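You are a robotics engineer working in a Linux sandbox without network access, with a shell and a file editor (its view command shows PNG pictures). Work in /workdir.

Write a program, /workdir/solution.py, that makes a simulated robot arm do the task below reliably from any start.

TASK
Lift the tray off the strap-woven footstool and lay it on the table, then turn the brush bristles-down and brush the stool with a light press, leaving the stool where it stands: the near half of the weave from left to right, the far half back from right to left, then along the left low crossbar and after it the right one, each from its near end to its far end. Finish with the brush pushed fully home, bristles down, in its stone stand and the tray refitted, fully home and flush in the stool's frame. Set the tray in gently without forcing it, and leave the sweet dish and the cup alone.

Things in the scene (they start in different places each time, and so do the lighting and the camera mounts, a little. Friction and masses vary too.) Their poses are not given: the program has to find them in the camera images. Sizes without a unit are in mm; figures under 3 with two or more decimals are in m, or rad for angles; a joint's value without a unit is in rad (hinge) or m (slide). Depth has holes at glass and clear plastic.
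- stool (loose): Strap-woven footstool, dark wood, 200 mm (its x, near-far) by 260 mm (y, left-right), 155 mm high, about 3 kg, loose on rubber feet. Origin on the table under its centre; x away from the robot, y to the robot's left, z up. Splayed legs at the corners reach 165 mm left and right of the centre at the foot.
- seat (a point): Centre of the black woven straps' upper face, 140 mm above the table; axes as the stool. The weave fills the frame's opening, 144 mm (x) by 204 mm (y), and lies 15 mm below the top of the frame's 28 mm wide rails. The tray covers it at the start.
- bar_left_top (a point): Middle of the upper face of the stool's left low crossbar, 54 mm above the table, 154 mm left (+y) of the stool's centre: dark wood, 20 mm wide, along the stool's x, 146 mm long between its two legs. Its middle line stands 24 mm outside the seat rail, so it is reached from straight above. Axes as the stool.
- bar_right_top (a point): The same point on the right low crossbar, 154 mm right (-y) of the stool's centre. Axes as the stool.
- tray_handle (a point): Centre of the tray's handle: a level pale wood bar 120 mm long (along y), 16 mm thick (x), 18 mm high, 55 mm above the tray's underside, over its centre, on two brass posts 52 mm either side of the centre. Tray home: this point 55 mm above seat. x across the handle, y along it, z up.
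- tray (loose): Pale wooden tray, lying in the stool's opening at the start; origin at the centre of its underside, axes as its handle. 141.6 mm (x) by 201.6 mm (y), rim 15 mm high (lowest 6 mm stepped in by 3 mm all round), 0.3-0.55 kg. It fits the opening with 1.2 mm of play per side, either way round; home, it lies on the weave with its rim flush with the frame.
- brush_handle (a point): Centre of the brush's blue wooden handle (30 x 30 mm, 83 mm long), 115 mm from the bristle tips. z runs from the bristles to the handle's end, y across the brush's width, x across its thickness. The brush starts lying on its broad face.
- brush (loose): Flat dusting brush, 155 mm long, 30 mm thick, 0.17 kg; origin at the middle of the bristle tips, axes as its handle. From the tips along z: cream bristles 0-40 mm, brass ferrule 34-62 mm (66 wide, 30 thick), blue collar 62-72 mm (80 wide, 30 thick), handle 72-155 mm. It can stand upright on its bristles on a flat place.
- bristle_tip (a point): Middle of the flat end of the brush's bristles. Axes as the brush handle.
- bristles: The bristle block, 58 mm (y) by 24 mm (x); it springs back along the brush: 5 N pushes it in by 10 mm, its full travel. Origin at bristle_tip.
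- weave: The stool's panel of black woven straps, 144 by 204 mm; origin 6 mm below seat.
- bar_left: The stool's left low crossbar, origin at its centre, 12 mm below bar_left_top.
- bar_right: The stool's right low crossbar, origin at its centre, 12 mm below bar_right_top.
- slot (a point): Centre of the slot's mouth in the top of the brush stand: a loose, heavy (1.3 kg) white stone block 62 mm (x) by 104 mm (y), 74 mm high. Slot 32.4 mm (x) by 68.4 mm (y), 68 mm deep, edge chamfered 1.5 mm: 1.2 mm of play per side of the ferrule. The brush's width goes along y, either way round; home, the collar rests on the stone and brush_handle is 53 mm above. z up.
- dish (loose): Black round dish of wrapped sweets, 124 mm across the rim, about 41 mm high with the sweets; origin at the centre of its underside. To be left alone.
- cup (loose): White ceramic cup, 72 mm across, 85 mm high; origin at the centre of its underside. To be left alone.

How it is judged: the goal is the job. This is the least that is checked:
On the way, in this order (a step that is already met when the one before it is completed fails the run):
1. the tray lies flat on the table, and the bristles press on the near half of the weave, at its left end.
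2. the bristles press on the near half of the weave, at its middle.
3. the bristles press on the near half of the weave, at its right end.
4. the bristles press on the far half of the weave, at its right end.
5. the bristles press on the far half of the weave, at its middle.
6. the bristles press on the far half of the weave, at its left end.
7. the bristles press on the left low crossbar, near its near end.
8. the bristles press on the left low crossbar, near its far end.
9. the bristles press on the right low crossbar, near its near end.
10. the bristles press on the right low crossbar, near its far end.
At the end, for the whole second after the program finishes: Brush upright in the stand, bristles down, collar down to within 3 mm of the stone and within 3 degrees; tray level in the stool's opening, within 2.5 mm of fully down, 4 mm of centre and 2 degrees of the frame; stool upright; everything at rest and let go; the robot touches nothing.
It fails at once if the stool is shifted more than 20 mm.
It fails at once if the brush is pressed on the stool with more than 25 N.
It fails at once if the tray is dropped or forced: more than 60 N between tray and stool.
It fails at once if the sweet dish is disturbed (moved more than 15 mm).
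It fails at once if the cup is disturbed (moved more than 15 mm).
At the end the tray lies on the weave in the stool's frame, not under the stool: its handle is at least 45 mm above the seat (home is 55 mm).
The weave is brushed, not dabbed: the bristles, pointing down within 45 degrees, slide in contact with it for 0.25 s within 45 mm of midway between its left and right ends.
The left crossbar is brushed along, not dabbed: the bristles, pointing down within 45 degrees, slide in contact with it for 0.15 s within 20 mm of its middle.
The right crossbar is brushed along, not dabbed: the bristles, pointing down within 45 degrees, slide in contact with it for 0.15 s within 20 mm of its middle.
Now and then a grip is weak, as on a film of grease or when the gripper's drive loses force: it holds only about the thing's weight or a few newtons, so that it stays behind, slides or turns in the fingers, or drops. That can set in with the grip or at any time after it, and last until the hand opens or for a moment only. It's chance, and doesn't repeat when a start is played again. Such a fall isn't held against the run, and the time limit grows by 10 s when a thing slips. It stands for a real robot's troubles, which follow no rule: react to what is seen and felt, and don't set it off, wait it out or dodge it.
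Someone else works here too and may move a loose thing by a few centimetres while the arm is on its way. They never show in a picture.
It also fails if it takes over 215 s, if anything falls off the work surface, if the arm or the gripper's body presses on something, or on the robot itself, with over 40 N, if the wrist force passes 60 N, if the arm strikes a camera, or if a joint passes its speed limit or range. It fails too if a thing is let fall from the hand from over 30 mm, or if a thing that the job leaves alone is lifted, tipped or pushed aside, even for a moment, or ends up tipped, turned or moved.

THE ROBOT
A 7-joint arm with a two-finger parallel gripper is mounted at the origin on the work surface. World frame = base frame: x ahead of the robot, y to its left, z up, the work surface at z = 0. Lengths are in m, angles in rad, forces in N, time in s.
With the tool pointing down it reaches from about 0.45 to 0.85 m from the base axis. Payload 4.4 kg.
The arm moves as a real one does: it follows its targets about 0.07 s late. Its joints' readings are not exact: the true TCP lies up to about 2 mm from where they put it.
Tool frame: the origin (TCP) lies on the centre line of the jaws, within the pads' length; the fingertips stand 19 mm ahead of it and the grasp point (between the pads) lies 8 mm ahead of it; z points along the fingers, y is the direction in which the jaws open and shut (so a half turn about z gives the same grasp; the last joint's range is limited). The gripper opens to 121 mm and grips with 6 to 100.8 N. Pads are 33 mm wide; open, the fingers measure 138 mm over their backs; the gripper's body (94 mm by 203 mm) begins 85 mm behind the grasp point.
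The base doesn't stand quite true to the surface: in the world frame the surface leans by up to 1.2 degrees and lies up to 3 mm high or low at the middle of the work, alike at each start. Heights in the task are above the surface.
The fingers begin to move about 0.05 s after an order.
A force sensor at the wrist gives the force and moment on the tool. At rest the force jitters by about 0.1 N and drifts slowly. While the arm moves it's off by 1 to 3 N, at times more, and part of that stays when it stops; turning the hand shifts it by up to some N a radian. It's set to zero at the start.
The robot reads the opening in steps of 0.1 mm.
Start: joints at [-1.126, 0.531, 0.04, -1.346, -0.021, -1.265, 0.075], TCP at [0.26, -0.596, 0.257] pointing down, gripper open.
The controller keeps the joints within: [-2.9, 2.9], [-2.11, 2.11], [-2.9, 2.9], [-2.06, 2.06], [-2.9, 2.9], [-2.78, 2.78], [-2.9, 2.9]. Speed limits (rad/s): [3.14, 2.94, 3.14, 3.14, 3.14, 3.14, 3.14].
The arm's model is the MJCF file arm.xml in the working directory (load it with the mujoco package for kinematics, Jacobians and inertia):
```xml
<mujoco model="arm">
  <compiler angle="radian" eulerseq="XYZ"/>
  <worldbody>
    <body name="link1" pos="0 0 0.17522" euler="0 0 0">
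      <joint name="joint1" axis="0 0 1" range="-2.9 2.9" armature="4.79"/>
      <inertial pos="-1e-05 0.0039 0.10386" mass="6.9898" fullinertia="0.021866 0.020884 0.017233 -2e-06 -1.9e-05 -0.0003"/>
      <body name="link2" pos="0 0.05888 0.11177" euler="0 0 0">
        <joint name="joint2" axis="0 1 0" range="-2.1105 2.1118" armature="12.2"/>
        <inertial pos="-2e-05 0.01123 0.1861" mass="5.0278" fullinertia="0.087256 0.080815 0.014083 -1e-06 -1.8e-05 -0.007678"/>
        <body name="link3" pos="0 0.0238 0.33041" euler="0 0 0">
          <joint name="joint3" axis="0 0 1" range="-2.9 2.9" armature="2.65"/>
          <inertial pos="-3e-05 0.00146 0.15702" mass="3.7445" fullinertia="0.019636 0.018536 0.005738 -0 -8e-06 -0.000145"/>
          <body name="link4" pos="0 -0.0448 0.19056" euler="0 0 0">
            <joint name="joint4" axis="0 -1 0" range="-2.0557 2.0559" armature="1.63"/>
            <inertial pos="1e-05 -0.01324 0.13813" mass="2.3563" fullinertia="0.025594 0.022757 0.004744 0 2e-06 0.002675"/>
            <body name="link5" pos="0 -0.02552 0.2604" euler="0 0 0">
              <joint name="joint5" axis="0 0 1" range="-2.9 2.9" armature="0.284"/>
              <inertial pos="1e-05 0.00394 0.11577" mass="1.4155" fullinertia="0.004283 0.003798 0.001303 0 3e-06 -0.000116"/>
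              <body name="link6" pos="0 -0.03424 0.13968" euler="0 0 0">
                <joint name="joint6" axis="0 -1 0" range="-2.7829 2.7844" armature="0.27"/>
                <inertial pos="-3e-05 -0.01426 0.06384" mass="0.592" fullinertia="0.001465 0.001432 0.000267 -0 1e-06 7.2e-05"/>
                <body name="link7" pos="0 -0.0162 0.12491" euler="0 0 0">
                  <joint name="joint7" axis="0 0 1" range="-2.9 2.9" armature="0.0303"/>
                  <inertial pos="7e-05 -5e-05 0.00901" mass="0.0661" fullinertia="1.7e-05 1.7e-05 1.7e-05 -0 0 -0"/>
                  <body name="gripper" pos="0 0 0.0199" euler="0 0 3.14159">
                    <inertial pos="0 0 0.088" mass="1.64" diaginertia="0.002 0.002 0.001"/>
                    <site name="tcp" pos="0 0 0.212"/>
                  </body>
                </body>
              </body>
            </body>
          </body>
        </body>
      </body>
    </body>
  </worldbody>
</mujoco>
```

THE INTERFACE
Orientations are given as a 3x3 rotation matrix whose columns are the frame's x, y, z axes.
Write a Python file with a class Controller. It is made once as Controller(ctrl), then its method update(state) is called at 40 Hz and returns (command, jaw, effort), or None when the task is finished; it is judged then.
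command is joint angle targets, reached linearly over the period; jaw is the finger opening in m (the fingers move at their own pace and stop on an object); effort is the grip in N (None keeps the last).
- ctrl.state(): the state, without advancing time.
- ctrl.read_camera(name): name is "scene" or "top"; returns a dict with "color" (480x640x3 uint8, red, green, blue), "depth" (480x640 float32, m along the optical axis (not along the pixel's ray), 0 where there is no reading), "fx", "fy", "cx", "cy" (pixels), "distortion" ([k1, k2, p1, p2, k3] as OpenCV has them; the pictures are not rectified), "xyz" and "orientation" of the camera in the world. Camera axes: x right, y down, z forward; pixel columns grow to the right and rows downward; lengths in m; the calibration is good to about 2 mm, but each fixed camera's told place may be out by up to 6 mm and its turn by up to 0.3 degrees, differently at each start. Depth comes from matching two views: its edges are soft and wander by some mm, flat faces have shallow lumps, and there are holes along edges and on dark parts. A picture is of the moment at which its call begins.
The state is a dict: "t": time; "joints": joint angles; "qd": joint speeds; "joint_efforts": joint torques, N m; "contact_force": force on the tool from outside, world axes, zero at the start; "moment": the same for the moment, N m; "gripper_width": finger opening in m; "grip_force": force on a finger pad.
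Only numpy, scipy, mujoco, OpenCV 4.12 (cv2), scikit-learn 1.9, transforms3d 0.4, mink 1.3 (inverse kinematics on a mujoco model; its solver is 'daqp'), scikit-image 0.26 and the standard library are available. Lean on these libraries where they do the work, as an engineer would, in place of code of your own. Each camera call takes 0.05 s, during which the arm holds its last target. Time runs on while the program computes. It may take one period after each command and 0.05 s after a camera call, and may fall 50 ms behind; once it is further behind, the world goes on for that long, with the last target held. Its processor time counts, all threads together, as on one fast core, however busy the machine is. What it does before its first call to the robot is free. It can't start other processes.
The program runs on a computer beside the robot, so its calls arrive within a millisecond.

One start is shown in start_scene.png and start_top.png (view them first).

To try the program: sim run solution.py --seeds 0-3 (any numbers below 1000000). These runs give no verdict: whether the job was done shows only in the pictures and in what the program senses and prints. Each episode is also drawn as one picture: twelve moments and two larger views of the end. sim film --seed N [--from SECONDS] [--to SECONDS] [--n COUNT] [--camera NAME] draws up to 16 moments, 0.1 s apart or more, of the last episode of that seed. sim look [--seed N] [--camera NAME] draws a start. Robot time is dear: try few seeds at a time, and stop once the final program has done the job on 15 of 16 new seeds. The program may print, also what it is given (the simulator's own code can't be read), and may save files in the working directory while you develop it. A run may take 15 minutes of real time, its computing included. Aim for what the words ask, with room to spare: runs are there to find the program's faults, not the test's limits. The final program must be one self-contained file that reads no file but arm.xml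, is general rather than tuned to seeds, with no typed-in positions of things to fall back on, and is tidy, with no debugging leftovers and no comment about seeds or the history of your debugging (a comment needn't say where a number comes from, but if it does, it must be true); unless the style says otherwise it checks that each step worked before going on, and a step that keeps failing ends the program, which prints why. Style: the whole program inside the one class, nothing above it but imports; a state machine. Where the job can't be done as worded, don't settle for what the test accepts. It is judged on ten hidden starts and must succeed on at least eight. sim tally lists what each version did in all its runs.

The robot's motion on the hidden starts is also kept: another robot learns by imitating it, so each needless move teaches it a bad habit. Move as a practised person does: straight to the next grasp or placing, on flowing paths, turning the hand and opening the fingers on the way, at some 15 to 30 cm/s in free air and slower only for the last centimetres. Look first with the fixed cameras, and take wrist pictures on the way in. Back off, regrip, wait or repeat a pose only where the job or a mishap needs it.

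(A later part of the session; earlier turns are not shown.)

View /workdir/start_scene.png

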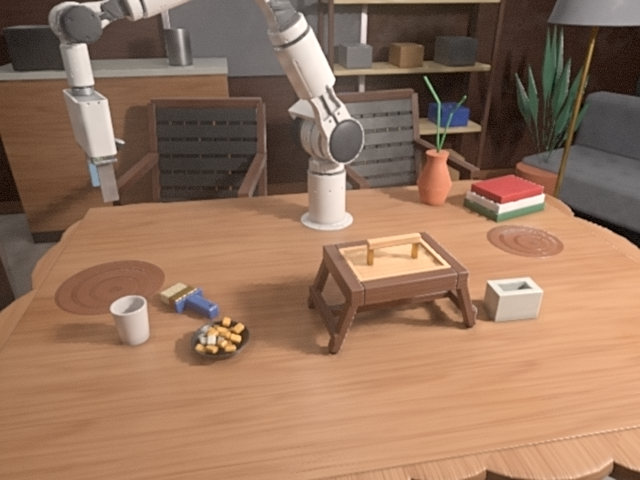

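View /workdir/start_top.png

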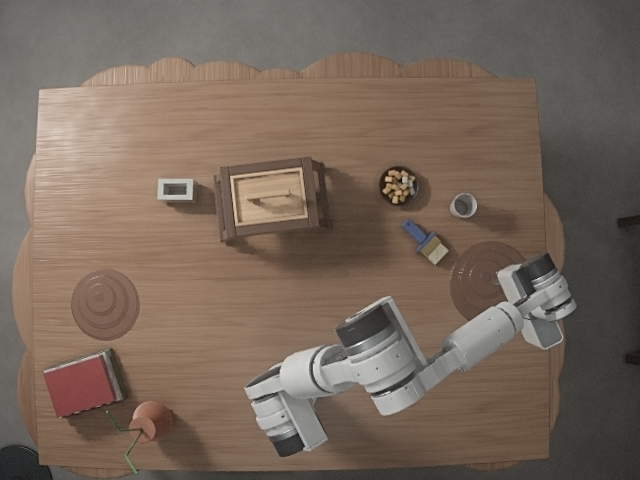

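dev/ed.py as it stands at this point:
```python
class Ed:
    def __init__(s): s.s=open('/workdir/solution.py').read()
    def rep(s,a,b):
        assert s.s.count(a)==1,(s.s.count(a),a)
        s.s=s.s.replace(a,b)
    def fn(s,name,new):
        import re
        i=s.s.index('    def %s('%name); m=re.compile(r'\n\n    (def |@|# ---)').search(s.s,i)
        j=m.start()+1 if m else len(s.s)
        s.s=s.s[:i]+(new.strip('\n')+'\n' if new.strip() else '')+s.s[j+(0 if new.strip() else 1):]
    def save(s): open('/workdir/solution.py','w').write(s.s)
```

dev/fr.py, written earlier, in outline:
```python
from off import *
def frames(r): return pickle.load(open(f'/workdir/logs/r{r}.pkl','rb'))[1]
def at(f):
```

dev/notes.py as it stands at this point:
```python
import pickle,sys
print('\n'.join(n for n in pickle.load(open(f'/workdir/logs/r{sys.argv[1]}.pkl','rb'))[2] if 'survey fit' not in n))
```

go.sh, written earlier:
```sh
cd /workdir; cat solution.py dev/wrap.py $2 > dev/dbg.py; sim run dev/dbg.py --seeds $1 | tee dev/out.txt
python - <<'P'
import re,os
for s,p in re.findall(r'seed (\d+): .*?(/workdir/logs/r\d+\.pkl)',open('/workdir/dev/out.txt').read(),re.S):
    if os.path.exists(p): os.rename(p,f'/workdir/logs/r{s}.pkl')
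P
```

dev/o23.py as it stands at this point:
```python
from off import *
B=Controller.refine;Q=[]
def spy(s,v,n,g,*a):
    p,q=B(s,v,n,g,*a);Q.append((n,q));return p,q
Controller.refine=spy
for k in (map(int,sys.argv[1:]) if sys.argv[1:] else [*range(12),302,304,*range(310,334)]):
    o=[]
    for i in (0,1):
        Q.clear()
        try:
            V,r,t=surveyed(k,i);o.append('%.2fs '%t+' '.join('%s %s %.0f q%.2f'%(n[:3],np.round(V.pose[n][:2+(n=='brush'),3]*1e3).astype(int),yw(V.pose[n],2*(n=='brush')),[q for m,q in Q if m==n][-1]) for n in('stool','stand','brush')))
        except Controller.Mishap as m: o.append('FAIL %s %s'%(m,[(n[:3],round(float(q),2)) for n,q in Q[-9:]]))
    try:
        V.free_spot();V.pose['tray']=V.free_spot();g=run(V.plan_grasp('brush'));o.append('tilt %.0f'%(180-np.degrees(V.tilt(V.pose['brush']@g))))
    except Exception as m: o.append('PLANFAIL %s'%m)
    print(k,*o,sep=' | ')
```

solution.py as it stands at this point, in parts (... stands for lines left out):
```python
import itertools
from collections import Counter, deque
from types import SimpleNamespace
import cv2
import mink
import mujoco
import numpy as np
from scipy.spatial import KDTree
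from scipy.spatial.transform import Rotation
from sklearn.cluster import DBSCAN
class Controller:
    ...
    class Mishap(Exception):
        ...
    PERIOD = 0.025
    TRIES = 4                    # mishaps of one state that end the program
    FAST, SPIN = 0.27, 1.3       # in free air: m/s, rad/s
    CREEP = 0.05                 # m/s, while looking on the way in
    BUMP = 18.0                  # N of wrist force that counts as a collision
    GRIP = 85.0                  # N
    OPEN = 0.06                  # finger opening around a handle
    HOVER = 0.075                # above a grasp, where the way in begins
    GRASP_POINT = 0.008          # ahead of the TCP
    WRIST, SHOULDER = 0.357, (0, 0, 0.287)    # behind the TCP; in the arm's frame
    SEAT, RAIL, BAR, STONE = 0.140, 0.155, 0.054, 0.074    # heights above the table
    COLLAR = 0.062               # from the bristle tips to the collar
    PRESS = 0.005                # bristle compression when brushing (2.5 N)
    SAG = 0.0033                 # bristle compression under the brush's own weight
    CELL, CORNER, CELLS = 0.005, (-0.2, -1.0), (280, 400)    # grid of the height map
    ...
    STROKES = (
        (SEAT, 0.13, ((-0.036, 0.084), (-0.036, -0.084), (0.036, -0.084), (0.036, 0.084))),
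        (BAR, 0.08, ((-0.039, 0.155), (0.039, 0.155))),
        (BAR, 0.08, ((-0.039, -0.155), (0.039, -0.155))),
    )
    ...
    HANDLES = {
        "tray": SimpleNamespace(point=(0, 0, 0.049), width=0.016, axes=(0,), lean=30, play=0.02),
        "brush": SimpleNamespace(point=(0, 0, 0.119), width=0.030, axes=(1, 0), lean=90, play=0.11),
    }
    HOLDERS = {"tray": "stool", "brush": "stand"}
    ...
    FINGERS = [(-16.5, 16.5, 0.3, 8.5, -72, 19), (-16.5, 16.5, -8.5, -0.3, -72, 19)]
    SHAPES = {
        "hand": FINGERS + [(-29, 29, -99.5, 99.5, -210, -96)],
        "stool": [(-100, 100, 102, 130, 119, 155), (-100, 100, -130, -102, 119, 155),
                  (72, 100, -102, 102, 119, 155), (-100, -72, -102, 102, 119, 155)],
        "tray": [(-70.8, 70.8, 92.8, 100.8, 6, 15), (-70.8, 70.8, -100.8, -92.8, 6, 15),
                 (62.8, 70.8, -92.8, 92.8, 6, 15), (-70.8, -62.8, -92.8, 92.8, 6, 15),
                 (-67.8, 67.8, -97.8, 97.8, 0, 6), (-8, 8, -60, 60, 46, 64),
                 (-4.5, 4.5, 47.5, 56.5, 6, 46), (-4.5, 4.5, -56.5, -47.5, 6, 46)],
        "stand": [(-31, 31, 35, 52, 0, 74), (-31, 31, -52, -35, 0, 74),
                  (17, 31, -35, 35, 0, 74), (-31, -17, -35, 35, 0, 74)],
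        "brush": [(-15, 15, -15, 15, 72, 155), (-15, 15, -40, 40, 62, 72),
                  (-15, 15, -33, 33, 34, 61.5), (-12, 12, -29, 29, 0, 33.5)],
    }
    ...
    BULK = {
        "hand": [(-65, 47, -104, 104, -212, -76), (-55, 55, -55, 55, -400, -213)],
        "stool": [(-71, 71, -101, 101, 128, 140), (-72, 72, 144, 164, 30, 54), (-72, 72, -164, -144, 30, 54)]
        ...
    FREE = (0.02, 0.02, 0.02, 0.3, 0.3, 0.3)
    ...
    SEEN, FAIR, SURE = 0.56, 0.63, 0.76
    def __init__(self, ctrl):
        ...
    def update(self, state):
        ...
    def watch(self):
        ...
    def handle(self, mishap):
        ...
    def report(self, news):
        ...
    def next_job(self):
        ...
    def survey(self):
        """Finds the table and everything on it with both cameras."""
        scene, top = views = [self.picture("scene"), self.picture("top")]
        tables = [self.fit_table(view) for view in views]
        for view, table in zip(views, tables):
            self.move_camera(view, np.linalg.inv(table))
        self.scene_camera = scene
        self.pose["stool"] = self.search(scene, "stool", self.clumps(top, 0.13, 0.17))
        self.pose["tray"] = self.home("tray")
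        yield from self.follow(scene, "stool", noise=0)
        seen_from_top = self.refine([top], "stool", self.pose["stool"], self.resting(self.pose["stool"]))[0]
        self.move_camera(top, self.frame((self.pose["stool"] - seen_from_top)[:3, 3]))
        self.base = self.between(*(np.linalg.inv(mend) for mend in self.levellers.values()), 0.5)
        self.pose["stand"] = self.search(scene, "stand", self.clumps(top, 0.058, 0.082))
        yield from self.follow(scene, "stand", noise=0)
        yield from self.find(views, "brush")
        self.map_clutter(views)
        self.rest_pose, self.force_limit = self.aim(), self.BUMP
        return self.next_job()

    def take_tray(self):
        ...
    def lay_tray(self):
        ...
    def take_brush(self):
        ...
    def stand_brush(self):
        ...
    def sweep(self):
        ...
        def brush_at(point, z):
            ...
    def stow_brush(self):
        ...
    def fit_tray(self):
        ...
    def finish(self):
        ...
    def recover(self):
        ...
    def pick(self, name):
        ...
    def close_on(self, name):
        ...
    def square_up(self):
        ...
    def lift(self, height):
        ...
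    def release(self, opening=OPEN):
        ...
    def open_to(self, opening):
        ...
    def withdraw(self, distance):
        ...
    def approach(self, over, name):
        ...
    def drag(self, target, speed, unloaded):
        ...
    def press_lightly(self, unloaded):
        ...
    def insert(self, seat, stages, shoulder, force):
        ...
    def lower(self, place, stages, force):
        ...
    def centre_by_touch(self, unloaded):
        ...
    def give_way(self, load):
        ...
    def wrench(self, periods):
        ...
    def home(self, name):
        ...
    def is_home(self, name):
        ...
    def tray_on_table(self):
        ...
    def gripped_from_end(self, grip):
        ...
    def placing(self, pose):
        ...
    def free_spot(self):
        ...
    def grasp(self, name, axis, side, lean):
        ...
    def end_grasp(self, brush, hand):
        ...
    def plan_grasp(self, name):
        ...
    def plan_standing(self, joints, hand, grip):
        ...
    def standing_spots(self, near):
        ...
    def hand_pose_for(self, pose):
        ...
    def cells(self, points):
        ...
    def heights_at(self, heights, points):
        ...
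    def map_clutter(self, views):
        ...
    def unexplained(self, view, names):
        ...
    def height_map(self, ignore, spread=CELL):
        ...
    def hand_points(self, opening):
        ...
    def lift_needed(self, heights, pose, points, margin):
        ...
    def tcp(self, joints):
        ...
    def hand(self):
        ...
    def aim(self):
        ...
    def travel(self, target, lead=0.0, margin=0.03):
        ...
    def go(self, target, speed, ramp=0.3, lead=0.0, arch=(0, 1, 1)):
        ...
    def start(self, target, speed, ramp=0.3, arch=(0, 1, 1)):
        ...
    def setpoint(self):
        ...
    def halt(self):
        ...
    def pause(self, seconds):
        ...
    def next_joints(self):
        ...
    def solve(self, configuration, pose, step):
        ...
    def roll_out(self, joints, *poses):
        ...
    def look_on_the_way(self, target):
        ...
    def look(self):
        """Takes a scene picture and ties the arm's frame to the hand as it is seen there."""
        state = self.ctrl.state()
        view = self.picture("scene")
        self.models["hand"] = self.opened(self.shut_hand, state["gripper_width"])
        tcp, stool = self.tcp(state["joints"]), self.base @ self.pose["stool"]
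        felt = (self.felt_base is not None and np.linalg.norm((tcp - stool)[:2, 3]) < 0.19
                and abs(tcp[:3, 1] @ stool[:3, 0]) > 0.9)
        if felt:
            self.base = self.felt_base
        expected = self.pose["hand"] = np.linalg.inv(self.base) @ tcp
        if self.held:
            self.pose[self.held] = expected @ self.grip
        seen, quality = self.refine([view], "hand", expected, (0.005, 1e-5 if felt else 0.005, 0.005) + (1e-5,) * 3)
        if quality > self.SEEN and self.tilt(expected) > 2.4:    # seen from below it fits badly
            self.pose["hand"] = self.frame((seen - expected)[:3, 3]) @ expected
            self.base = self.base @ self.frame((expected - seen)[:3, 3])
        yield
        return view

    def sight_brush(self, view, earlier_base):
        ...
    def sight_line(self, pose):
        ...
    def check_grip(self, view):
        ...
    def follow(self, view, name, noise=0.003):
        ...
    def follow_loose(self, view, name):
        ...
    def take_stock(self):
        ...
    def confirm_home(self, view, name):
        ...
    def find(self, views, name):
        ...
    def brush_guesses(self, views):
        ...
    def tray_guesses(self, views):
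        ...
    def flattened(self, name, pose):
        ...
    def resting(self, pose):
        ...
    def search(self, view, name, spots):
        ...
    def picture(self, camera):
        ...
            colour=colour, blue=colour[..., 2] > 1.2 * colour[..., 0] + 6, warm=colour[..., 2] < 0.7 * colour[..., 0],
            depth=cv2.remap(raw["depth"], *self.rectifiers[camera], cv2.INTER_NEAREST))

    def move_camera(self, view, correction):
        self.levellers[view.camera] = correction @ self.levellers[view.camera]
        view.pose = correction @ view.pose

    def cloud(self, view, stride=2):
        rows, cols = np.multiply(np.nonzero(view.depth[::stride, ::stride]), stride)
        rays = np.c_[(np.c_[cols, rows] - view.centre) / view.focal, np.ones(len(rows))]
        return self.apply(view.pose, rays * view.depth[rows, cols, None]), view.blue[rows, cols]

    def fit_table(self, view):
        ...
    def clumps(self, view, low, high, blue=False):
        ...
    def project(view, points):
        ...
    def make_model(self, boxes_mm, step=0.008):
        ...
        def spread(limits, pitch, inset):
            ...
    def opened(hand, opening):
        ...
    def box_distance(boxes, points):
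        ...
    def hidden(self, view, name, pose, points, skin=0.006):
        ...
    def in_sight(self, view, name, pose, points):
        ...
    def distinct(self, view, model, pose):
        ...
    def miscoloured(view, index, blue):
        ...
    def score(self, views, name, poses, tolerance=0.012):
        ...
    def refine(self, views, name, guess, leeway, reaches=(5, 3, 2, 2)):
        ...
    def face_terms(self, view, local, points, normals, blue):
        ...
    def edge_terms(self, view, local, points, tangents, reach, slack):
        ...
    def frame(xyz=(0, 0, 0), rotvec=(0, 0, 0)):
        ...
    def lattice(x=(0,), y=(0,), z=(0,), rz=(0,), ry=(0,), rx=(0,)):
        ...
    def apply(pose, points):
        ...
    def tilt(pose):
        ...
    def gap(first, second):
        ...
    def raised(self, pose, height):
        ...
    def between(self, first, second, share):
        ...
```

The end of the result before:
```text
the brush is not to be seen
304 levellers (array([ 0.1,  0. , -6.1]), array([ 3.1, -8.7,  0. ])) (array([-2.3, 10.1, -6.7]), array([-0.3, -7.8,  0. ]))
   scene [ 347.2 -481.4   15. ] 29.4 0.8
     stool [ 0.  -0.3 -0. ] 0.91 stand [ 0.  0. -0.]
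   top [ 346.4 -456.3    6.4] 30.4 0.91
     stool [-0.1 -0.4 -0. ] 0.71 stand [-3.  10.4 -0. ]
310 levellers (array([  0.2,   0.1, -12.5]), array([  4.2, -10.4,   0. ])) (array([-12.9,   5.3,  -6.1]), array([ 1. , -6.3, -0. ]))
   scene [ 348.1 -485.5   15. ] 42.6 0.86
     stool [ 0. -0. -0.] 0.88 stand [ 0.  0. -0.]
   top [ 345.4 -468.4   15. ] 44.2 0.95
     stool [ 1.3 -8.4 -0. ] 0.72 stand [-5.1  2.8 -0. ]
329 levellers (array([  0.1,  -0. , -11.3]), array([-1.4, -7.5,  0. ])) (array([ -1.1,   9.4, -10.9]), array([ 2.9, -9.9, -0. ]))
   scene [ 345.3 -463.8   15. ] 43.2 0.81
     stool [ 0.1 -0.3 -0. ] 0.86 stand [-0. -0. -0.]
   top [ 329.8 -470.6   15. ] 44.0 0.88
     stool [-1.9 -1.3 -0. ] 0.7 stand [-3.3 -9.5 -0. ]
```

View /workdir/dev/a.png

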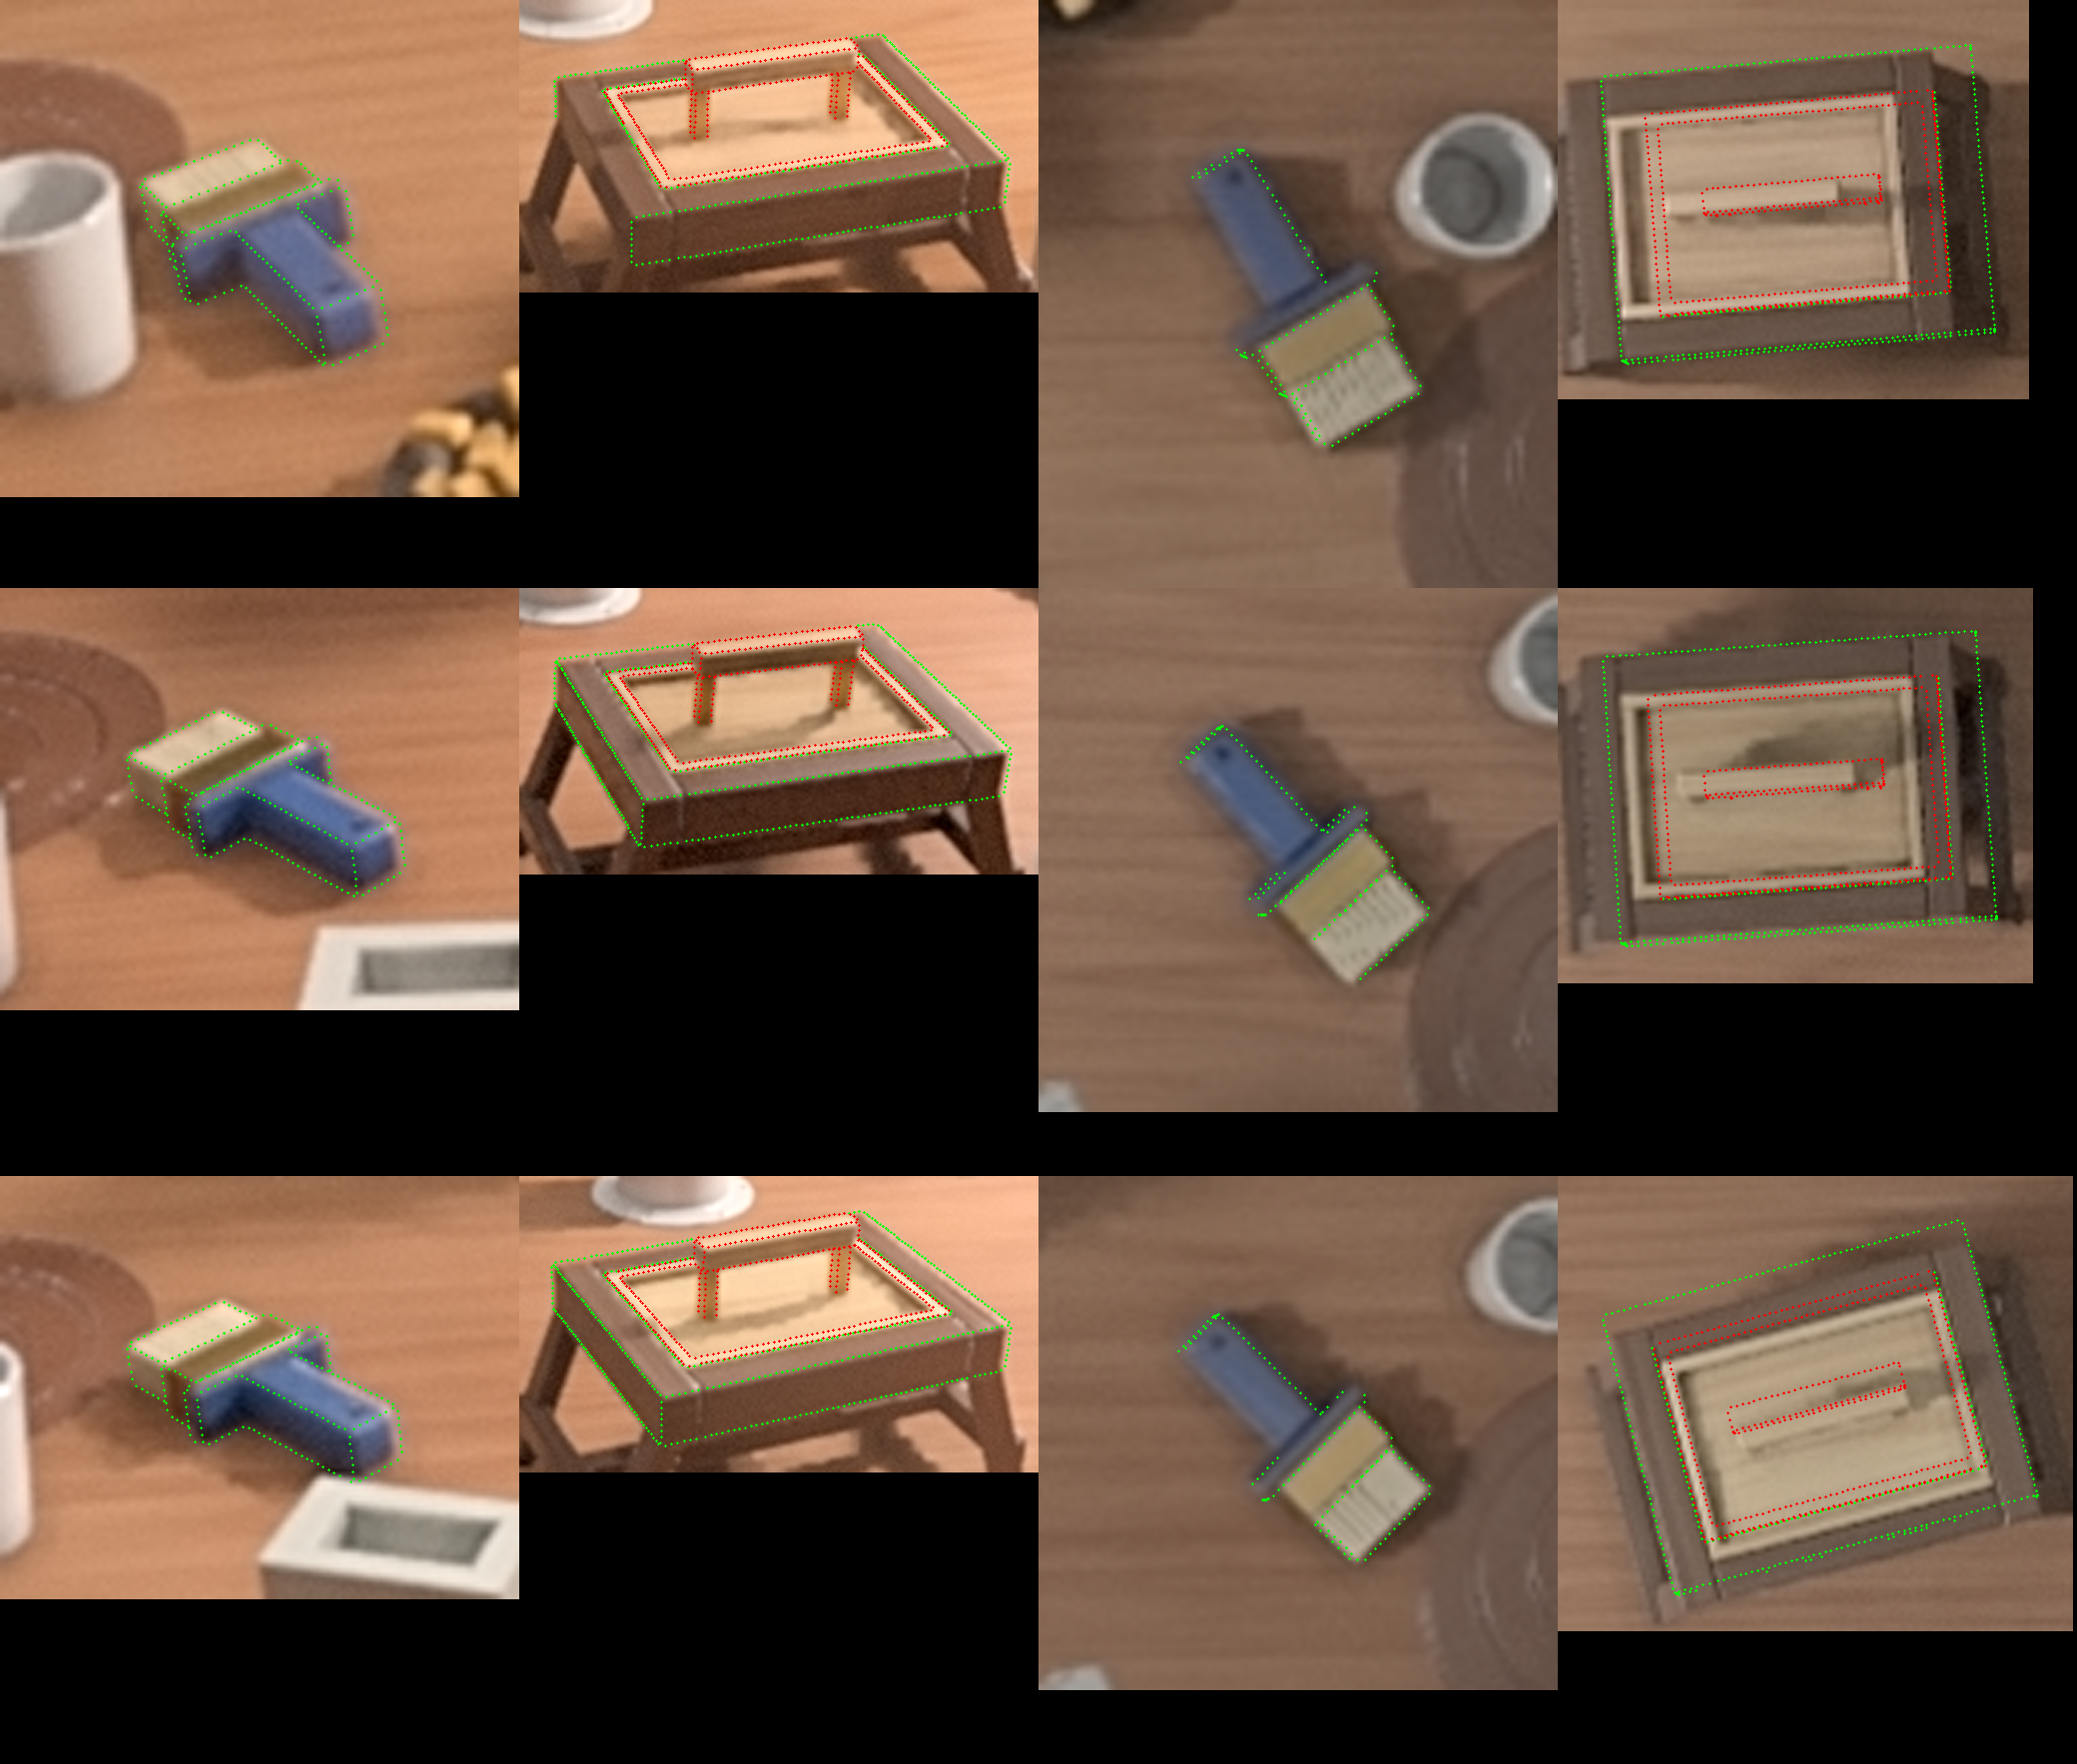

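```bash
cd /workdir/dev && python - <<'E'
from ed import Ed
e=Ed()
e.rep("""        seen_from_top = self.refine([top], "stool", self.pose["stool"], self.resting(self.pose["stool"]))[0]
        self.move_camera(top, self.frame((self.pose["stool"] - seen_from_top)[:3, 3]))
""","""        self.register(top)
""")
e.rep("""    def cloud(self""",'''    def register(self, view):
        """Shifts a camera along the table until it sees the tray where the scene camera does."""
        tray, steps = self.pose["tray"], np.arange(-0.032, 0.033, 0.004)
        shifts = self.lattice(x=steps, y=steps)
        scores = sum(self.score([view], name, shifts @ self.pose[name]) for name in ("stool", "tray"))
        fits = [self.refine([view], "tray", shift @ tray, (0.02, 0.02) + (1e-5,) * 4)
                for shift in shifts[np.argsort(-scores)[:12:3]]]
        self.move_camera(view, self.frame((tray - max(fits, key=lambda fit: fit[1])[0])[:3, 3]))

    def cloud(self''')
e.save()
E
cat > o25.py <<'E'
from fr import *
for k in [*range(12),302,304,*range(310,334)]:
  o=[]
  for i in (0,1):
    try: V,_,t=surveyed(k,i)
    except Controller.Mishap as m: o.append('FAIL %s'%m);continue
    sc,tp=V.picture('scene'),V.picture('top');P=V.pose;s='%.2f top %s'%(t,np.round(V.levellers['top'][:2,3]*1e3))
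    for n in ('stool','stand','brush'):
        (a,qa),(b,qb)=[V.refine([v],n,P[n],V.resting(P[n])) for v in (sc,tp)];s+=' %s %s %.2f %.2f'%(n[:3],np.round((b-a)[:2,3]*1e3),qa,qb)
    o.append(s)
  try: V.pose['tray']=V.free_spot();g=run(V.plan_grasp('brush'));o.append('tilt %.0f'%(180-np.degrees(V.tilt(V.pose['brush']@g))))
  except Exception as m: o.append('PLANFAIL %s'%m)
  print(k,*o,sep=' | ')
E
OMP_NUM_THREADS=1 python o25.py
cat > o26.py <<'E'
from fr import *
rng=np.random.default_rng(0)
for r in (12,13,14,15,102,103,207,7,8,9):
    f=[f for f in frames(r) if f['n']=='scene' and f['state']=='take_tray'][0]
    if f['st']['t']>6: continue
    V=at(f);run(V.look());run(V.look());B=V.base.copy();o=[]
    for d in (.006,.010,.014,.018):
        E=[]
        for k in range(20):
            u=rng.normal(size=3)*(1,1,.5);V.base=B@V.frame(u/np.linalg.norm(u)*d);run(V.look());E.append(np.linalg.norm((V.base-B)[:3,3])*1e3)
        o.append('%.0f: med %.1f max %.1f'%(d*1e3,np.median(E),max(E)))
    print(r,(B-f['base'])[:3,3]*1e3,*o,sep=' | ')
E
OMP_NUM_THREADS=1 python o26.py
```

```text
0 | 0.69 top [-1.  0.] sto [0. 1.] 0.89 0.90 sta [-1. -1.] 0.91 0.91 bru [-1. -2.] 0.82 0.88 | 0.47 top [-0.  0.] sto [0. 1.] 0.89 0.90 sta [-1. -0.] 0.94 0.93 bru [-0. -2.] 0.78 0.85 | tilt 30
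1 | 0.55 top [ 7. -9.] sto [-1. -1.] 0.84 0.87 sta [ 2. -3.] 0.86 0.90 bru [4. 3.] 0.84 0.85 | 0.46 top [ 6. -9.] sto [-1. -1.] 0.85 0.86 sta [ 2. -3.] 0.85 0.89 bru [5. 3.] 0.85 0.89 | tilt 30
2 | 0.45 top [ 3. -3.] sto [0. 0.] 0.93 0.81 sta [ 0. -2.] 0.91 0.87 bru [1. 0.] 0.80 0.84 | 0.53 top [ 3. -3.] sto [ 0. -0.] 0.91 0.81 sta [ 1. -2.] 0.87 0.86 bru [1. 0.] 0.82 0.79 | tilt 40
3 | 0.54 top [-4.  1.] sto [0. 1.] 0.88 0.88 sta [ 0. -2.] 0.94 0.91 bru [ 1. -2.] 0.79 0.96 | 0.49 top [-5.  0.] sto [0. 1.] 0.87 0.90 sta [ 0. -2.] 0.92 0.93 bru [ 1. -2.] 0.76 0.94 | tilt 40
4 | 0.45 top [5. 6.] sto [0. 1.] 0.87 0.88 sta [2. 0.] 0.86 0.92 bru [ 1. -1.] 0.82 0.92 | 0.45 top [5. 6.] sto [0. 1.] 0.86 0.90 sta [3. 0.] 0.84 0.92 bru [ 1. -1.] 0.81 0.88 | tilt 30
5 | 0.47 top [ 1. -2.] sto [0. 2.] 0.87 0.87 sta [2. 1.] 0.92 0.81 bru [ 1. -1.] 0.81 0.86 | 0.55 top [ 1. -3.] sto [0. 2.] 0.85 0.85 sta [2. 1.] 0.90 0.85 bru [ 1. -0.] 0.83 0.86 | tilt 30
6 | 0.49 top [-4.  1.] sto [1. 1.] 0.84 0.83 sta [1. 2.] 0.92 0.86 bru [1. 2.] 0.80 0.93 | 0.49 top [-4.  1.] sto [1. 1.] 0.85 0.82 sta [1. 1.] 0.94 0.86 bru [1. 2.] 0.77 0.90 | tilt 20
7 | 0.50 top [-2.  5.] sto [-0.  1.] 0.89 0.90 sta [-0. -1.] 0.87 0.91 bru [ 4. -2.] 0.84 0.87 | 0.48 top [-2.  5.] sto [0. 1.] 0.89 0.90 sta [ 0. -1.] 0.90 0.90 bru [ 4. -2.] 0.83 0.89 | tilt 40
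8 | 0.49 top [4. 3.] sto [-0.  1.] 0.89 0.85 sta [1. 0.] 0.93 0.93 bru [ 1. -2.] 0.84 0.91 | 0.46 top [4. 3.] sto [-0.  0.] 0.86 0.88 sta [ 1. -0.] 0.93 0.92 bru [ 1. -1.] 0.84 0.88 | tilt 40
9 | 0.48 top [-9. -1.] sto [-0.  0.] 0.89 0.91 sta [ 2. -3.] 0.92 0.79 bru [ 1. -5.] 0.79 0.87 | 0.57 top [-9. -1.] sto [-0.  0.] 0.89 0.88 sta [ 2. -3.] 0.92 0.86 bru [ 1. -4.] 0.82 0.88 | tilt 40
10 | 0.46 top [ 7. -7.] sto [0. 1.] 0.88 0.86 sta [ 3. -0.] 0.89 0.92 bru [2. 0.] 0.84 0.92 | 0.46 top [ 7. -8.] sto [0. 1.] 0.87 0.85 sta [ 3. -1.] 0.86 0.93 bru [ 1. -1.] 0.85 0.94 | tilt 30
11 | 0.54 top [14. -2.] sto [1. 1.] 0.83 0.88 sta [-0.  2.] 0.90 0.89 bru [ 1. -3.] 0.78 0.89 | 0.48 top [14. -2.] sto [0. 1.] 0.83 0.88 sta [0. 2.] 0.91 0.91 bru [ 2. -3.] 0.81 0.91 | tilt 30
302 | 0.49 top [-11.   6.] sto [-0. -0.] 0.89 0.93 sta [ 1. -2.] 0.87 0.94 bru [2. 0.] 0.84 0.86 | 0.48 top [-11.   6.] sto [-0. -0.] 0.89 0.91 sta [ 0. -1.] 0.86 0.92 bru [ 2. -0.] 0.85 0.88 | tilt 30
304 | 0.48 top [ -0. -17.] sto [0. 1.] 0.91 0.83 sta [0. 0.] 0.90 0.87 bru [ 0. -0.] 0.80 0.90 | 0.47 top [  0. -17.] sto [0. 1.] 0.90 0.82 sta [1. 0.] 0.90 0.90 bru [ 1. -1.] 0.79 0.88 | tilt 40
310 | 0.48 top [-12. -13.] sto [0. 0.] 0.88 0.85 sta [-3. -1.] 0.90 0.91 bru [-1. -1.] 0.86 0.95 | 0.46 top [-11. -13.] sto [1. 0.] 0.87 0.84 sta [-2. -1.] 0.86 0.91 bru [-2. -1.] 0.83 0.94 | tilt 30
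311 | 0.46 top [-5. -1.] sto [0. 1.] 0.87 0.86 sta [ 1. -0.] 0.95 0.75 bru [ 2. -1.] 0.82 0.86 | 0.45 top [-5. -1.] sto [0. 1.] 0.87 0.89 sta [ 1. -0.] 0.95 0.78 bru [ 3. -1.] 0.80 0.90 | tilt 30
312 | 0.47 top [ 6. 10.] sto [1. 1.] 0.90 0.86 sta [ 1. -1.] 0.93 0.93 bru [ 2. -1.] 0.80 0.93 | 0.47 top [6. 9.] sto [1. 1.] 0.87 0.88 sta [ 0. -1.] 0.88 0.93 bru [ 2. -2.] 0.85 0.90 | tilt 30
313 | 0.54 top [ 3. -5.] sto [0. 0.] 0.87 0.84 sta [2. 0.] 0.94 0.83 bru [ 7. -1.] 0.77 0.91 | 0.56 top [ 2. -5.] sto [0. 1.] 0.88 0.81 sta [2. 0.] 0.94 0.74 bru [ 6. -1.] 0.76 0.91 | tilt 40
314 | 0.48 top [ 6. -1.] sto [-0. -0.] 0.89 0.87 sta [ 3. -3.] 0.88 0.84 bru [ 0. -3.] 0.83 0.83 | 0.45 top [ 6. -1.] sto [-0. -0.] 0.90 0.88 sta [ 3. -3.] 0.86 0.86 bru [ 0. -4.] 0.86 0.81 | tilt 20
315 | 0.47 top [7. 8.] sto [0. 0.] 0.85 0.87 sta [ 0. -1.] 0.95 0.85 bru [2. 0.] 0.85 0.79 | 0.46 top [7. 8.] sto [0. 0.] 0.84 0.85 sta [ 0. -0.] 0.95 0.83 bru [2. 1.] 0.83 0.79 | tilt 40
316 | 0.49 top [ 8. -3.] sto [-0.  1.] 0.84 0.83 sta [ 0. -2.] 0.91 0.84 bru [-1. -3.] 0.78 0.91 | 0.57 top [ 8. -3.] sto [-0.  1.] 0.87 0.81 sta [ 0. -2.] 0.91 0.85 bru [-2. -2.] 0.79 0.90 | tilt 30
317 | 0.57 top [ 0. -1.] sto [0. 1.] 0.84 0.85 sta [ 2. -1.] 0.89 0.94 bru [-2.  0.] 0.82 0.90 | 0.50 top [ 0. -1.] sto [0. 1.] 0.85 0.88 sta [ 1. -1.] 0.89 0.93 bru [-2.  0.] 0.81 0.90 | tilt 40
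318 | 0.47 top [ 3. -1.] sto [0. 2.] 0.87 0.88 sta [ 1. -0.] 0.92 0.91 bru [ 2. -0.] 0.81 0.89 | 0.46 top [ 3. -1.] sto [0. 2.] 0.86 0.88 sta [ 1. -0.] 0.92 0.88 bru [ 2. -0.] 0.80 0.87 | tilt 30
319 | 0.46 top [-3. -3.] sto [1. 1.] 0.90 0.86 sta [ 2. -2.] 0.87 0.88 bru [ 0. -0.] 0.85 0.83 | 0.47 top [-4. -3.] sto [1. 1.] 0.88 0.86 sta [ 2. -1.] 0.88 0.94 bru [ 1. -1.] 0.82 0.88 | tilt 30
320 | 0.61 top [5. 5.] sto [ 0. -0.] 0.90 0.84 sta [1. 2.] 0.90 0.91 bru [ 2. -4.] 0.82 0.83 | 0.49 top [5. 5.] sto [ 0. -0.] 0.87 0.84 sta [1. 2.] 0.86 0.92 bru [ 2. -4.] 0.82 0.82 | tilt 30
321 | 0.45 top [ 5. -4.] sto [0. 0.] 0.88 0.86 sta [ 1. -2.] 0.91 0.93 bru [-1.  2.] 0.81 0.90 | 0.46 top [ 6. -4.] sto [1. 0.] 0.86 0.86 sta [ 2. -1.] 0.90 0.93 bru [-1.  2.] 0.80 0.91 | tilt 30
322 | 0.47 top [-5.  0.] sto [1. 2.] 0.83 0.90 sta [-1.  2.] 0.85 0.87 bru [2. 0.] 0.86 0.91 | 0.46 top [-4.  8.] sto [1. 9.] 0.84 0.89 sta [0. 9.] 0.86 0.85 bru [3. 8.] 0.85 0.86 | tilt 30
323 | 0.50 top [-1.  8.] sto [0. 0.] 0.88 0.82 sta [-0.  0.] 0.91 0.87 bru [ 0. -1.] 0.81 0.88 | 0.53 top [-1.  8.] sto [1. 0.] 0.87 0.83 sta [0. 0.] 0.91 0.89 bru [ 0. -1.] 0.76 0.88 | tilt 40
324 | 0.47 top [-10.  -0.] sto [0. 1.] 0.89 0.88 sta [-2. -1.] 0.88 0.91 bru [-0.  1.] 0.79 0.93 | 0.46 top [-10.   0.] sto [-0.  1.] 0.88 0.86 sta [-3. -0.] 0.90 0.90 bru [-1.  1.] 0.79 0.89 | tilt 20
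325 | 0.48 top [5. 8.] sto [-0.  0.] 0.89 0.91 sta [-0. -0.] 0.96 0.88 bru [ 1. -0.] 0.77 0.89 | 0.56 top [4. 9.] sto [-0.  0.] 0.89 0.92 sta [-1. -0.] 0.93 0.89 bru [ 0. -0.] 0.80 0.89 | tilt 40
326 | 0.47 top [-1. -5.] sto [ 0. -0.] 0.89 0.85 sta [ 1. -1.] 0.91 0.82 bru [ 1. -3.] 0.80 0.84 | 0.46 top [-2. -5.] sto [-0. -0.] 0.89 0.84 sta [ 1. -1.] 0.91 0.85 bru [ 0. -3.] 0.82 0.82 | tilt 30
327 | 0.56 top [16.  9.] sto [0. 1.] 0.84 0.83 sta [ 3. -2.] 0.88 0.86 bru [ 2. -4.] 0.81 0.88 | 0.52 top [16.  9.] sto [1. 1.] 0.84 0.85 sta [ 3. -2.] 0.88 0.89 bru [ 1. -3.] 0.81 0.88 | tilt 20
328 | 0.47 top [4. 8.] sto [0. 1.] 0.90 0.87 sta [ 3. -0.] 0.90 0.95 bru [ 5. -3.] 0.83 0.90 | 0.47 top [4. 8.] sto [0. 1.] 0.89 0.89 sta [ 3. -0.] 0.91 0.95 bru [ 4. -3.] 0.80 0.94 | tilt 40
329 | 0.46 top [13. 14.] sto [0. 1.] 0.86 0.86 sta [-1. -1.] 0.84 0.93 bru [-1. -2.] 0.80 0.88 | 0.46 top [12. 18.] sto [-0.  4.] 0.85 0.84 sta [-2.  2.] 0.85 0.89 bru [-2.  1.] 0.81 0.92 | tilt 30
330 | 0.47 top [-3.  1.] sto [1. 0.] 0.91 0.85 sta [-0.  3.] 0.89 0.95 bru [ 2. -4.] 0.79 0.93 | 0.47 top [-4. -1.] sto [ 0. -2.] 0.90 0.82 sta [-1.  1.] 0.86 0.96 bru [ 2. -6.] 0.77 0.93 | tilt 40
331 | 0.54 top [3. 1.] sto [1. 1.] 0.86 0.88 sta [ 1. -2.] 0.91 0.91 bru [ 1. -4.] 0.83 0.94 | 0.48 top [3. 1.] sto [1. 1.] 0.80 0.88 sta [ 1. -2.] 0.91 0.93 bru [ 0. -4.] 0.84 0.94 | tilt 40
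332 | 0.55 top [-6.  6.] sto [-3. -3.] 0.88 0.85 sta [-2. -2.] 0.91 0.77 bru [ 1. -4.] 0.82 0.93 | 0.49 top [-3. 10.] sto [-0.  1.] 0.88 0.86 sta [1. 2.] 0.91 0.85 bru [ 4. -1.] 0.82 0.93 | tilt 30
333 | 0.62 top [ 8. -0.] sto [0. 1.] 0.84 0.84 sta [ 0. -2.] 0.91 0.77 bru [-2.  0.] 0.88 0.87 | 0.54 top [ 8. -0.] sto [0. 1.] 0.84 0.86 sta [ 0. -2.] 0.92 0.77 bru [-2.  0.] 0.89 0.89 | tilt 30
12 | [ 1.3 -2.8  5.1] | 6: med 0.4 max 0.9 | 10: med 0.8 max 10.0 | 14: med 9.1 max 18.2 | 18: med 18.0 max 18.0
13 | [ 0.2 -3.2  1.4] | 6: med 0.4 max 0.8 | 10: med 0.8 max 10.0 | 14: med 13.2 max 14.0 | 18: med 18.0 max 20.2
14 | [ 2.4 -3.3 -4. ] | 6: med 0.3 max 1.6 | 10: med 1.1 max 12.2 | 14: med 3.0 max 14.0 | 18: med 18.0 max 18.0
15 | [ 3.6 -1.7 -0. ] | 6: med 0.3 max 0.5 | 10: med 0.7 max 10.0 | 14: med 7.2 max 18.5 | 18: med 16.9 max 18.0
102 | [ -1.4   0.9 -10. ] | 6: med 0.3 max 0.7 | 10: med 0.5 max 9.5 | 14: med 8.0 max 14.0 | 18: med 10.8 max 19.0
103 | [-0.5  3.4  0.2] | 6: med 0.4 max 2.5 | 10: med 2.7 max 11.3 | 14: med 3.4 max 14.2 | 18: med 16.2 max 19.7
207 | [ 3.6 -1.2 -0.5] | 6: med 0.5 max 1.1 | 10: med 0.9 max 1.6 | 14: med 14.0 max 15.1 | 18: med 18.0 max 18.0
8 | [0.6 2.1 3.2] | 6: med 0.3 max 1.0 | 10: med 0.8 max 2.1 | 14: med 2.3 max 14.0 | 18: med 2.9 max 18.0
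```

```bash
cd /workdir/dev && python - <<'E'
from ed import Ed
e=Ed()
e.fn("register",'''
    def register(self, view):
        """Shifts a camera along the table until it sees the stool where the scene camera does."""
        stool, steps, leeway = self.pose["stool"], np.arange(-0.032, 0.033, 0.004), (0.02, 0.02) + (1e-5,) * 4
        shifts = self.lattice(x=steps, y=steps)
        scores = sum(self.score([view], name, shifts @ self.pose[name]) for name in ("stool", "tray"))
        fits = [self.refine([view], "stool", shift @ stool, leeway) for shift in shifts[np.argsort(-scores)[:12:3]]]
        self.move_camera(view, self.frame((stool - max(fits, key=lambda fit: fit[1])[0])[:3, 3]))
''')
e.rep("""        seen, quality = self.refine([view], "hand", expected, (0.005, 1e-5 if felt else 0.005, 0.005) + (1e-5,) * 3)
""","""        leeway = (0.005, 1e-5 if felt else 0.005, 0.005) + (1e-5,) * 3
        fits = [self.refine([view], "hand", expected, leeway)]
        if self.felt_base is None:    # so far the frames are tied only by the cameras' told places
            steps = np.arange(-0.018, 0.019, 0.006)
            guesses = expected @ self.lattice(x=steps, y=steps, z=steps)
            fits += [self.refine([view], "hand", guess, leeway)
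                     for guess in guesses[np.argsort(-self.score([view], "hand", guesses))[:3]]]
        seen, quality = max(fits, key=lambda fit: fit[1])
""")
e.save()
E
OMP_NUM_THREADS=1 python o25.py | cut -c1-200 | python -c "
import sys,re
for l in sys.stdin:
    v=[abs(float(x)) for b in re.findall(r'(?:sto|sta|bru) \[([^\]]*)\]',l) for x in b.split()]
    print(l.split()[0],max(v),'FAIL' in l,end=' ; ')
"; echo; OMP_NUM_THREADS=1 python o26.py
```

```text
0 2.0 False ; 1 5.0 False ; 2 2.0 False ; 3 2.0 False ; 4 2.0 False ; 5 2.0 False ; 6 3.0 False ; 7 4.0 False ; 8 2.0 False ; 9 5.0 False ; 10 4.0 False ; 11 3.0 False ; 302 2.0 False ; 304 1.0 False ; 310 3.0 False ; 311 3.0 False ; 312 2.0 False ; 313 6.0 False ; 314 3.0 False ; 315 2.0 False ; 316 3.0 False ; 317 3.0 False ; 318 2.0 False ; 319 2.0 False ; 320 5.0 False ; 321 2.0 False ; 322 2.0 False ; 323 2.0 False ; 324 3.0 False ; 325 1.0 False ; 326 3.0 False ; 327 4.0 False ; 328 5.0 False ; 329 3.0 False ; 330 5.0 False ; 331 4.0 False ; 332 4.0 False ; 333 2.0 False ; 
12 | [ 1.3 -2.9  4.9] | 6: med 0.3 max 0.6 | 10: med 0.3 max 0.8 | 14: med 0.2 max 0.7 | 18: med 0.2 max 1.0
13 | [-0.  -3.2  1. ] | 6: med 0.4 max 0.9 | 10: med 0.4 max 0.8 | 14: med 0.4 max 1.1 | 18: med 0.4 max 1.3
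14 | [ 2.4 -3.3 -4. ] | 6: med 0.2 max 0.4 | 10: med 0.2 max 0.6 | 14: med 0.2 max 0.4 | 18: med 0.2 max 1.2
15 | [ 3.6 -1.7 -0. ] | 6: med 0.4 max 0.8 | 10: med 0.3 max 1.3 | 14: med 0.2 max 1.1 | 18: med 0.2 max 1.0
102 | [-0.9  0.8 -9.8] | 6: med 0.3 max 0.7 | 10: med 0.7 max 3.8 | 14: med 0.5 max 1.6 | 18: med 0.5 max 1.5
103 | [-0.4  3.4  0.6] | 6: med 0.7 max 2.2 | 10: med 0.5 max 2.1 | 14: med 0.6 max 3.0 | 18: med 0.5 max 1.6
207 | [ 3.1 -1.4 -0.8] | 6: med 0.4 max 0.8 | 10: med 0.4 max 0.8 | 14: med 0.3 max 0.6 | 18: med 0.3 max 1.4
8 | [0.4 2.1 3.2] | 6: med 0.3 max 0.7 | 10: med 0.4 max 1.1 | 14: med 0.4 max 1.4 | 18: med 0.3 max 1.7
```

```bash
cd /workdir/dev && bash go.sh 300,304,329; cat > pr.py <<'E'
import pickle,numpy as np,sys
for r in sys.argv[1:]:
    L=pickle.load(open(f'/workdir/logs/r{r}.pkl','rb'))[0]
    S=[s for s in L if s['state']=='sweep']
    z=np.array([s['hand'][2,3] for s in S]);F=np.array([s['contact_force'][2] for s in S]);M=np.array([s['moment'][:2] for s in S])
    m=np.r_[False,abs(np.diff(z))<3e-4]&((abs(z-.264)<.005)|(abs(z-.178)<.005));free=np.median(F[z>.29]);M=np.linalg.norm(M-np.median(M[z>.29],0),axis=1)
    idx=np.nonzero(m)[0];groups=[g for g in np.split(idx,np.nonzero(np.diff(idx)>20)[0]+1) if len(g)>15]
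    print(r,*[' '.join('%.1f/%.0f'%(np.mean(F[h])-free,np.median(M[h])*100) for h in np.array_split(g,max(1,len(g)//15)))+' |' for g in groups])
E
python pr.py 300 304 329 207 102 103 12 13 14 15; python notes.py 300 | grep -A1 "sweep fit\|LOWER\|SIGHT" | head -40
```

```text
seed 300: ran (58.38 s, 0.43 s of it while the program computed)
  peaks (forces smoothed over 0.04 s; joint_speed as a share of its limit): {'wrist_N': 9.72, 'joint_speed': 0.5}; upsets: ['brush was moved 15 mm at 1.4 s']
  printed:
    /workdir/logs/r15309026.pkl
    20.7 s, sweep: the grip on the brush has gone weak
    40.4 s, stow_brush: the brush has met the rim; feeling for the opening
    53.8 s, fit_tray: the tray has moved in the fingers
    57.1 s, finish: the job is done
seed 304: ran (53.59 s, 0.34 s of it while the program computed)
  peaks (forces smoothed over 0.04 s; joint_speed as a share of its limit): {'wrist_N': 12.23, 'joint_speed': 0.49}
  printed:
    /workdir/logs/r23583948.pkl
    18.9 s, stand_brush: the grip on the brush has gone weak
    52.2 s, finish: the job is done
seed 329: ran (55.92 s, 0.14 s of it while the program computed)
  peaks (forces smoothed over 0.04 s; joint_speed as a share of its limit): {'wrist_N': 12.39, 'joint_speed': 0.51}
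  printed:
    /workdir/logs/r17942091.pkl
    13.9 s, take_brush: the grip on the brush has gone weak
    15.1 s, take_brush: the grip on the brush has gone weak
    16.3 s, take_brush: the grip on the brush has gone weak
    54.6 s, finish: the job is done
seed 300 drawn, picture: /workdir/pics/film_89_300.png
seed 304 drawn, picture: /workdir/pics/film_89_304.png
seed 329 drawn, picture: /workdir/pics/film_89_329.png
3 run
300 5.2/40 4.5/29 4.5/31 3.8/28 3.6/43 4.5/32 4.1/28 3.6/23 4.0/27 4.5/23 | 5.0/44 4.8/42 4.7/41 | 5.2/42 4.5/38 5.0/30 |
304 2.0/26 2.5/17 2.2/19 2.3/14 2.3/22 2.4/14 2.1/17 2.0/16 1.7/14 2.9/10 | 2.0/21 2.0/20 2.1/17 | 2.0/21 2.3/19 2.2/16 |
329 0.4/17 0.8/13 0.9/13 0.8/8 0.8/12 1.0/6 1.4/16 0.5/8 0.8/9 0.6/7 | 0.4/13 0.7/10 1.4/7 | 1.2/17 0.9/12 1.4/9 |
207 1.6/22 1.4/15 1.5/15 1.9/13 1.4/16 2.0/12 2.2/21 1.5/16 2.0/18 1.5/14 | 1.8/14 2.1/14 1.5/11 | 2.2/24 2.3/19 2.1/16 |
102 2.1/20 1.7/12 1.9/14 2.1/11 2.1/27 2.8/16 1.8/15 1.5/13 1.5/14 1.5/7 | 1.7/19 1.5/19 1.6/15 | 1.4/21 2.2/20 1.7/17 |
103 1.6/19 1.5/15 1.3/15 1.2/9 0.9/15 1.5/7 1.5/16 2.3/10 1.8/12 1.7/5 | 1.2/14 1.4/13 1.5/10 | 1.6/17 1.9/12 1.8/9 |
12 2.7/25 2.5/19 1.9/22 2.4/18 2.8/28 2.3/14 2.0/19 2.2/20 2.1/20 1.9/17 | 2.1/22 2.0/21 1.5/19 | 2.3/25 2.4/21 1.9/17 |
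13 2.7/24 2.4/20 2.2/23 2.8/19 2.6/26 3.6/16 2.4/19 1.7/15 2.5/17 2.2/12 | 2.1/23 2.4/20 2.9/17 | 2.4/25 2.7/20 2.6/16 |
14 2.3/18 1.9/13 1.7/14 2.2/11 2.3/23 2.0/17 2.3/23 2.1/13 0.9/14 1.9/8 | 1.9/21 2.1/21 1.9/16 | 2.0/22 2.1/21 2.7/19 |
15 2.3/26 2.7/16 1.8/18 3.1/14 2.5/32 2.9/24 2.5/20 3.1/19 2.1/20 2.9/14 | 2.6/28 2.7/28 2.7/24 | 2.6/31 3.0/29 2.9/25 |
8.87 lay_tray LOWER True off floor [ 0.3 -0.2 -1.1]
      twists [-0.2]
--
21.59 sweep fit hand d=[ 0.   0.1 -2.4] a=0.0 q=0.79
21.67 sweep fit brush d=[-0.  -0.2  0.8] a=0.0 q=0.65
21.67 sweep fit brush d=[0.1 0.8 0.7] a=1.5 q=0.71
      grip [  0.2   0.  126.2] tilt 180.0
21.74 sweep fit stool d=[ 1.2 -2.1 -0. ] a=0.6 q=0.74
21.77 sweep fit stool d=[-0.8  0.8 -0. ] a=0.2 q=0.79
27.64 sweep fit hand d=[ 0.   0.2 -1.6] a=0.0 q=0.74
27.72 sweep fit brush d=[-0.1 -0.8 -1.3] a=0.0 q=0.59
27.72 sweep fit brush d=[ 0.   0.2 -1.1] a=0.9 q=0.64
      grip [  0.6   0.  126.9] tilt 180.0
27.79 sweep fit stool d=[ 1.2 -2.2 -0. ] a=0.6 q=0.75
27.82 sweep fit stool d=[-0.7  0.7 -0. ] a=0.0 q=0.78
32.69 sweep fit hand d=[ 0.2  1.2 -0.7] a=0.0 q=0.79
32.77 sweep fit brush d=[ 0.1  0.9 -0.6] a=0.0 q=0.75
32.77 sweep fit brush d=[ 0.2  1.2 -0.5] a=0.3 q=0.75
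      grip [  0.3   0.  127.1] tilt 180.0
32.84 sweep fit stool d=[ 1.1 -2.1 -0. ] a=0.5 q=0.75
32.87 sweep fit stool d=[-0.8  0.9 -0. ] a=0.1 q=0.78
35.99 ===== stow_brush
--
38.62 stow_brush SIGHT [ 3.2 -3.4 -2.4]
38.64 stow_brush fit stand d=[-0.3  0.3 -0. ] a=0.2 q=0.86
--
40.44 stow_brush LOWER True off floor [ 0.2  0.  27.9]
45.49 stow_brush PROBED [ 1.9 -1.6  0. ]
46.99 stow_brush LOWER True off floor [ 0.2 -0.1 -0. ]
      twists [-0.2]
--
55.68 fit_tray LOWER True off floor [ 0.1 -0.1 -1.2]
      twists [-0.2  -0.38]
```

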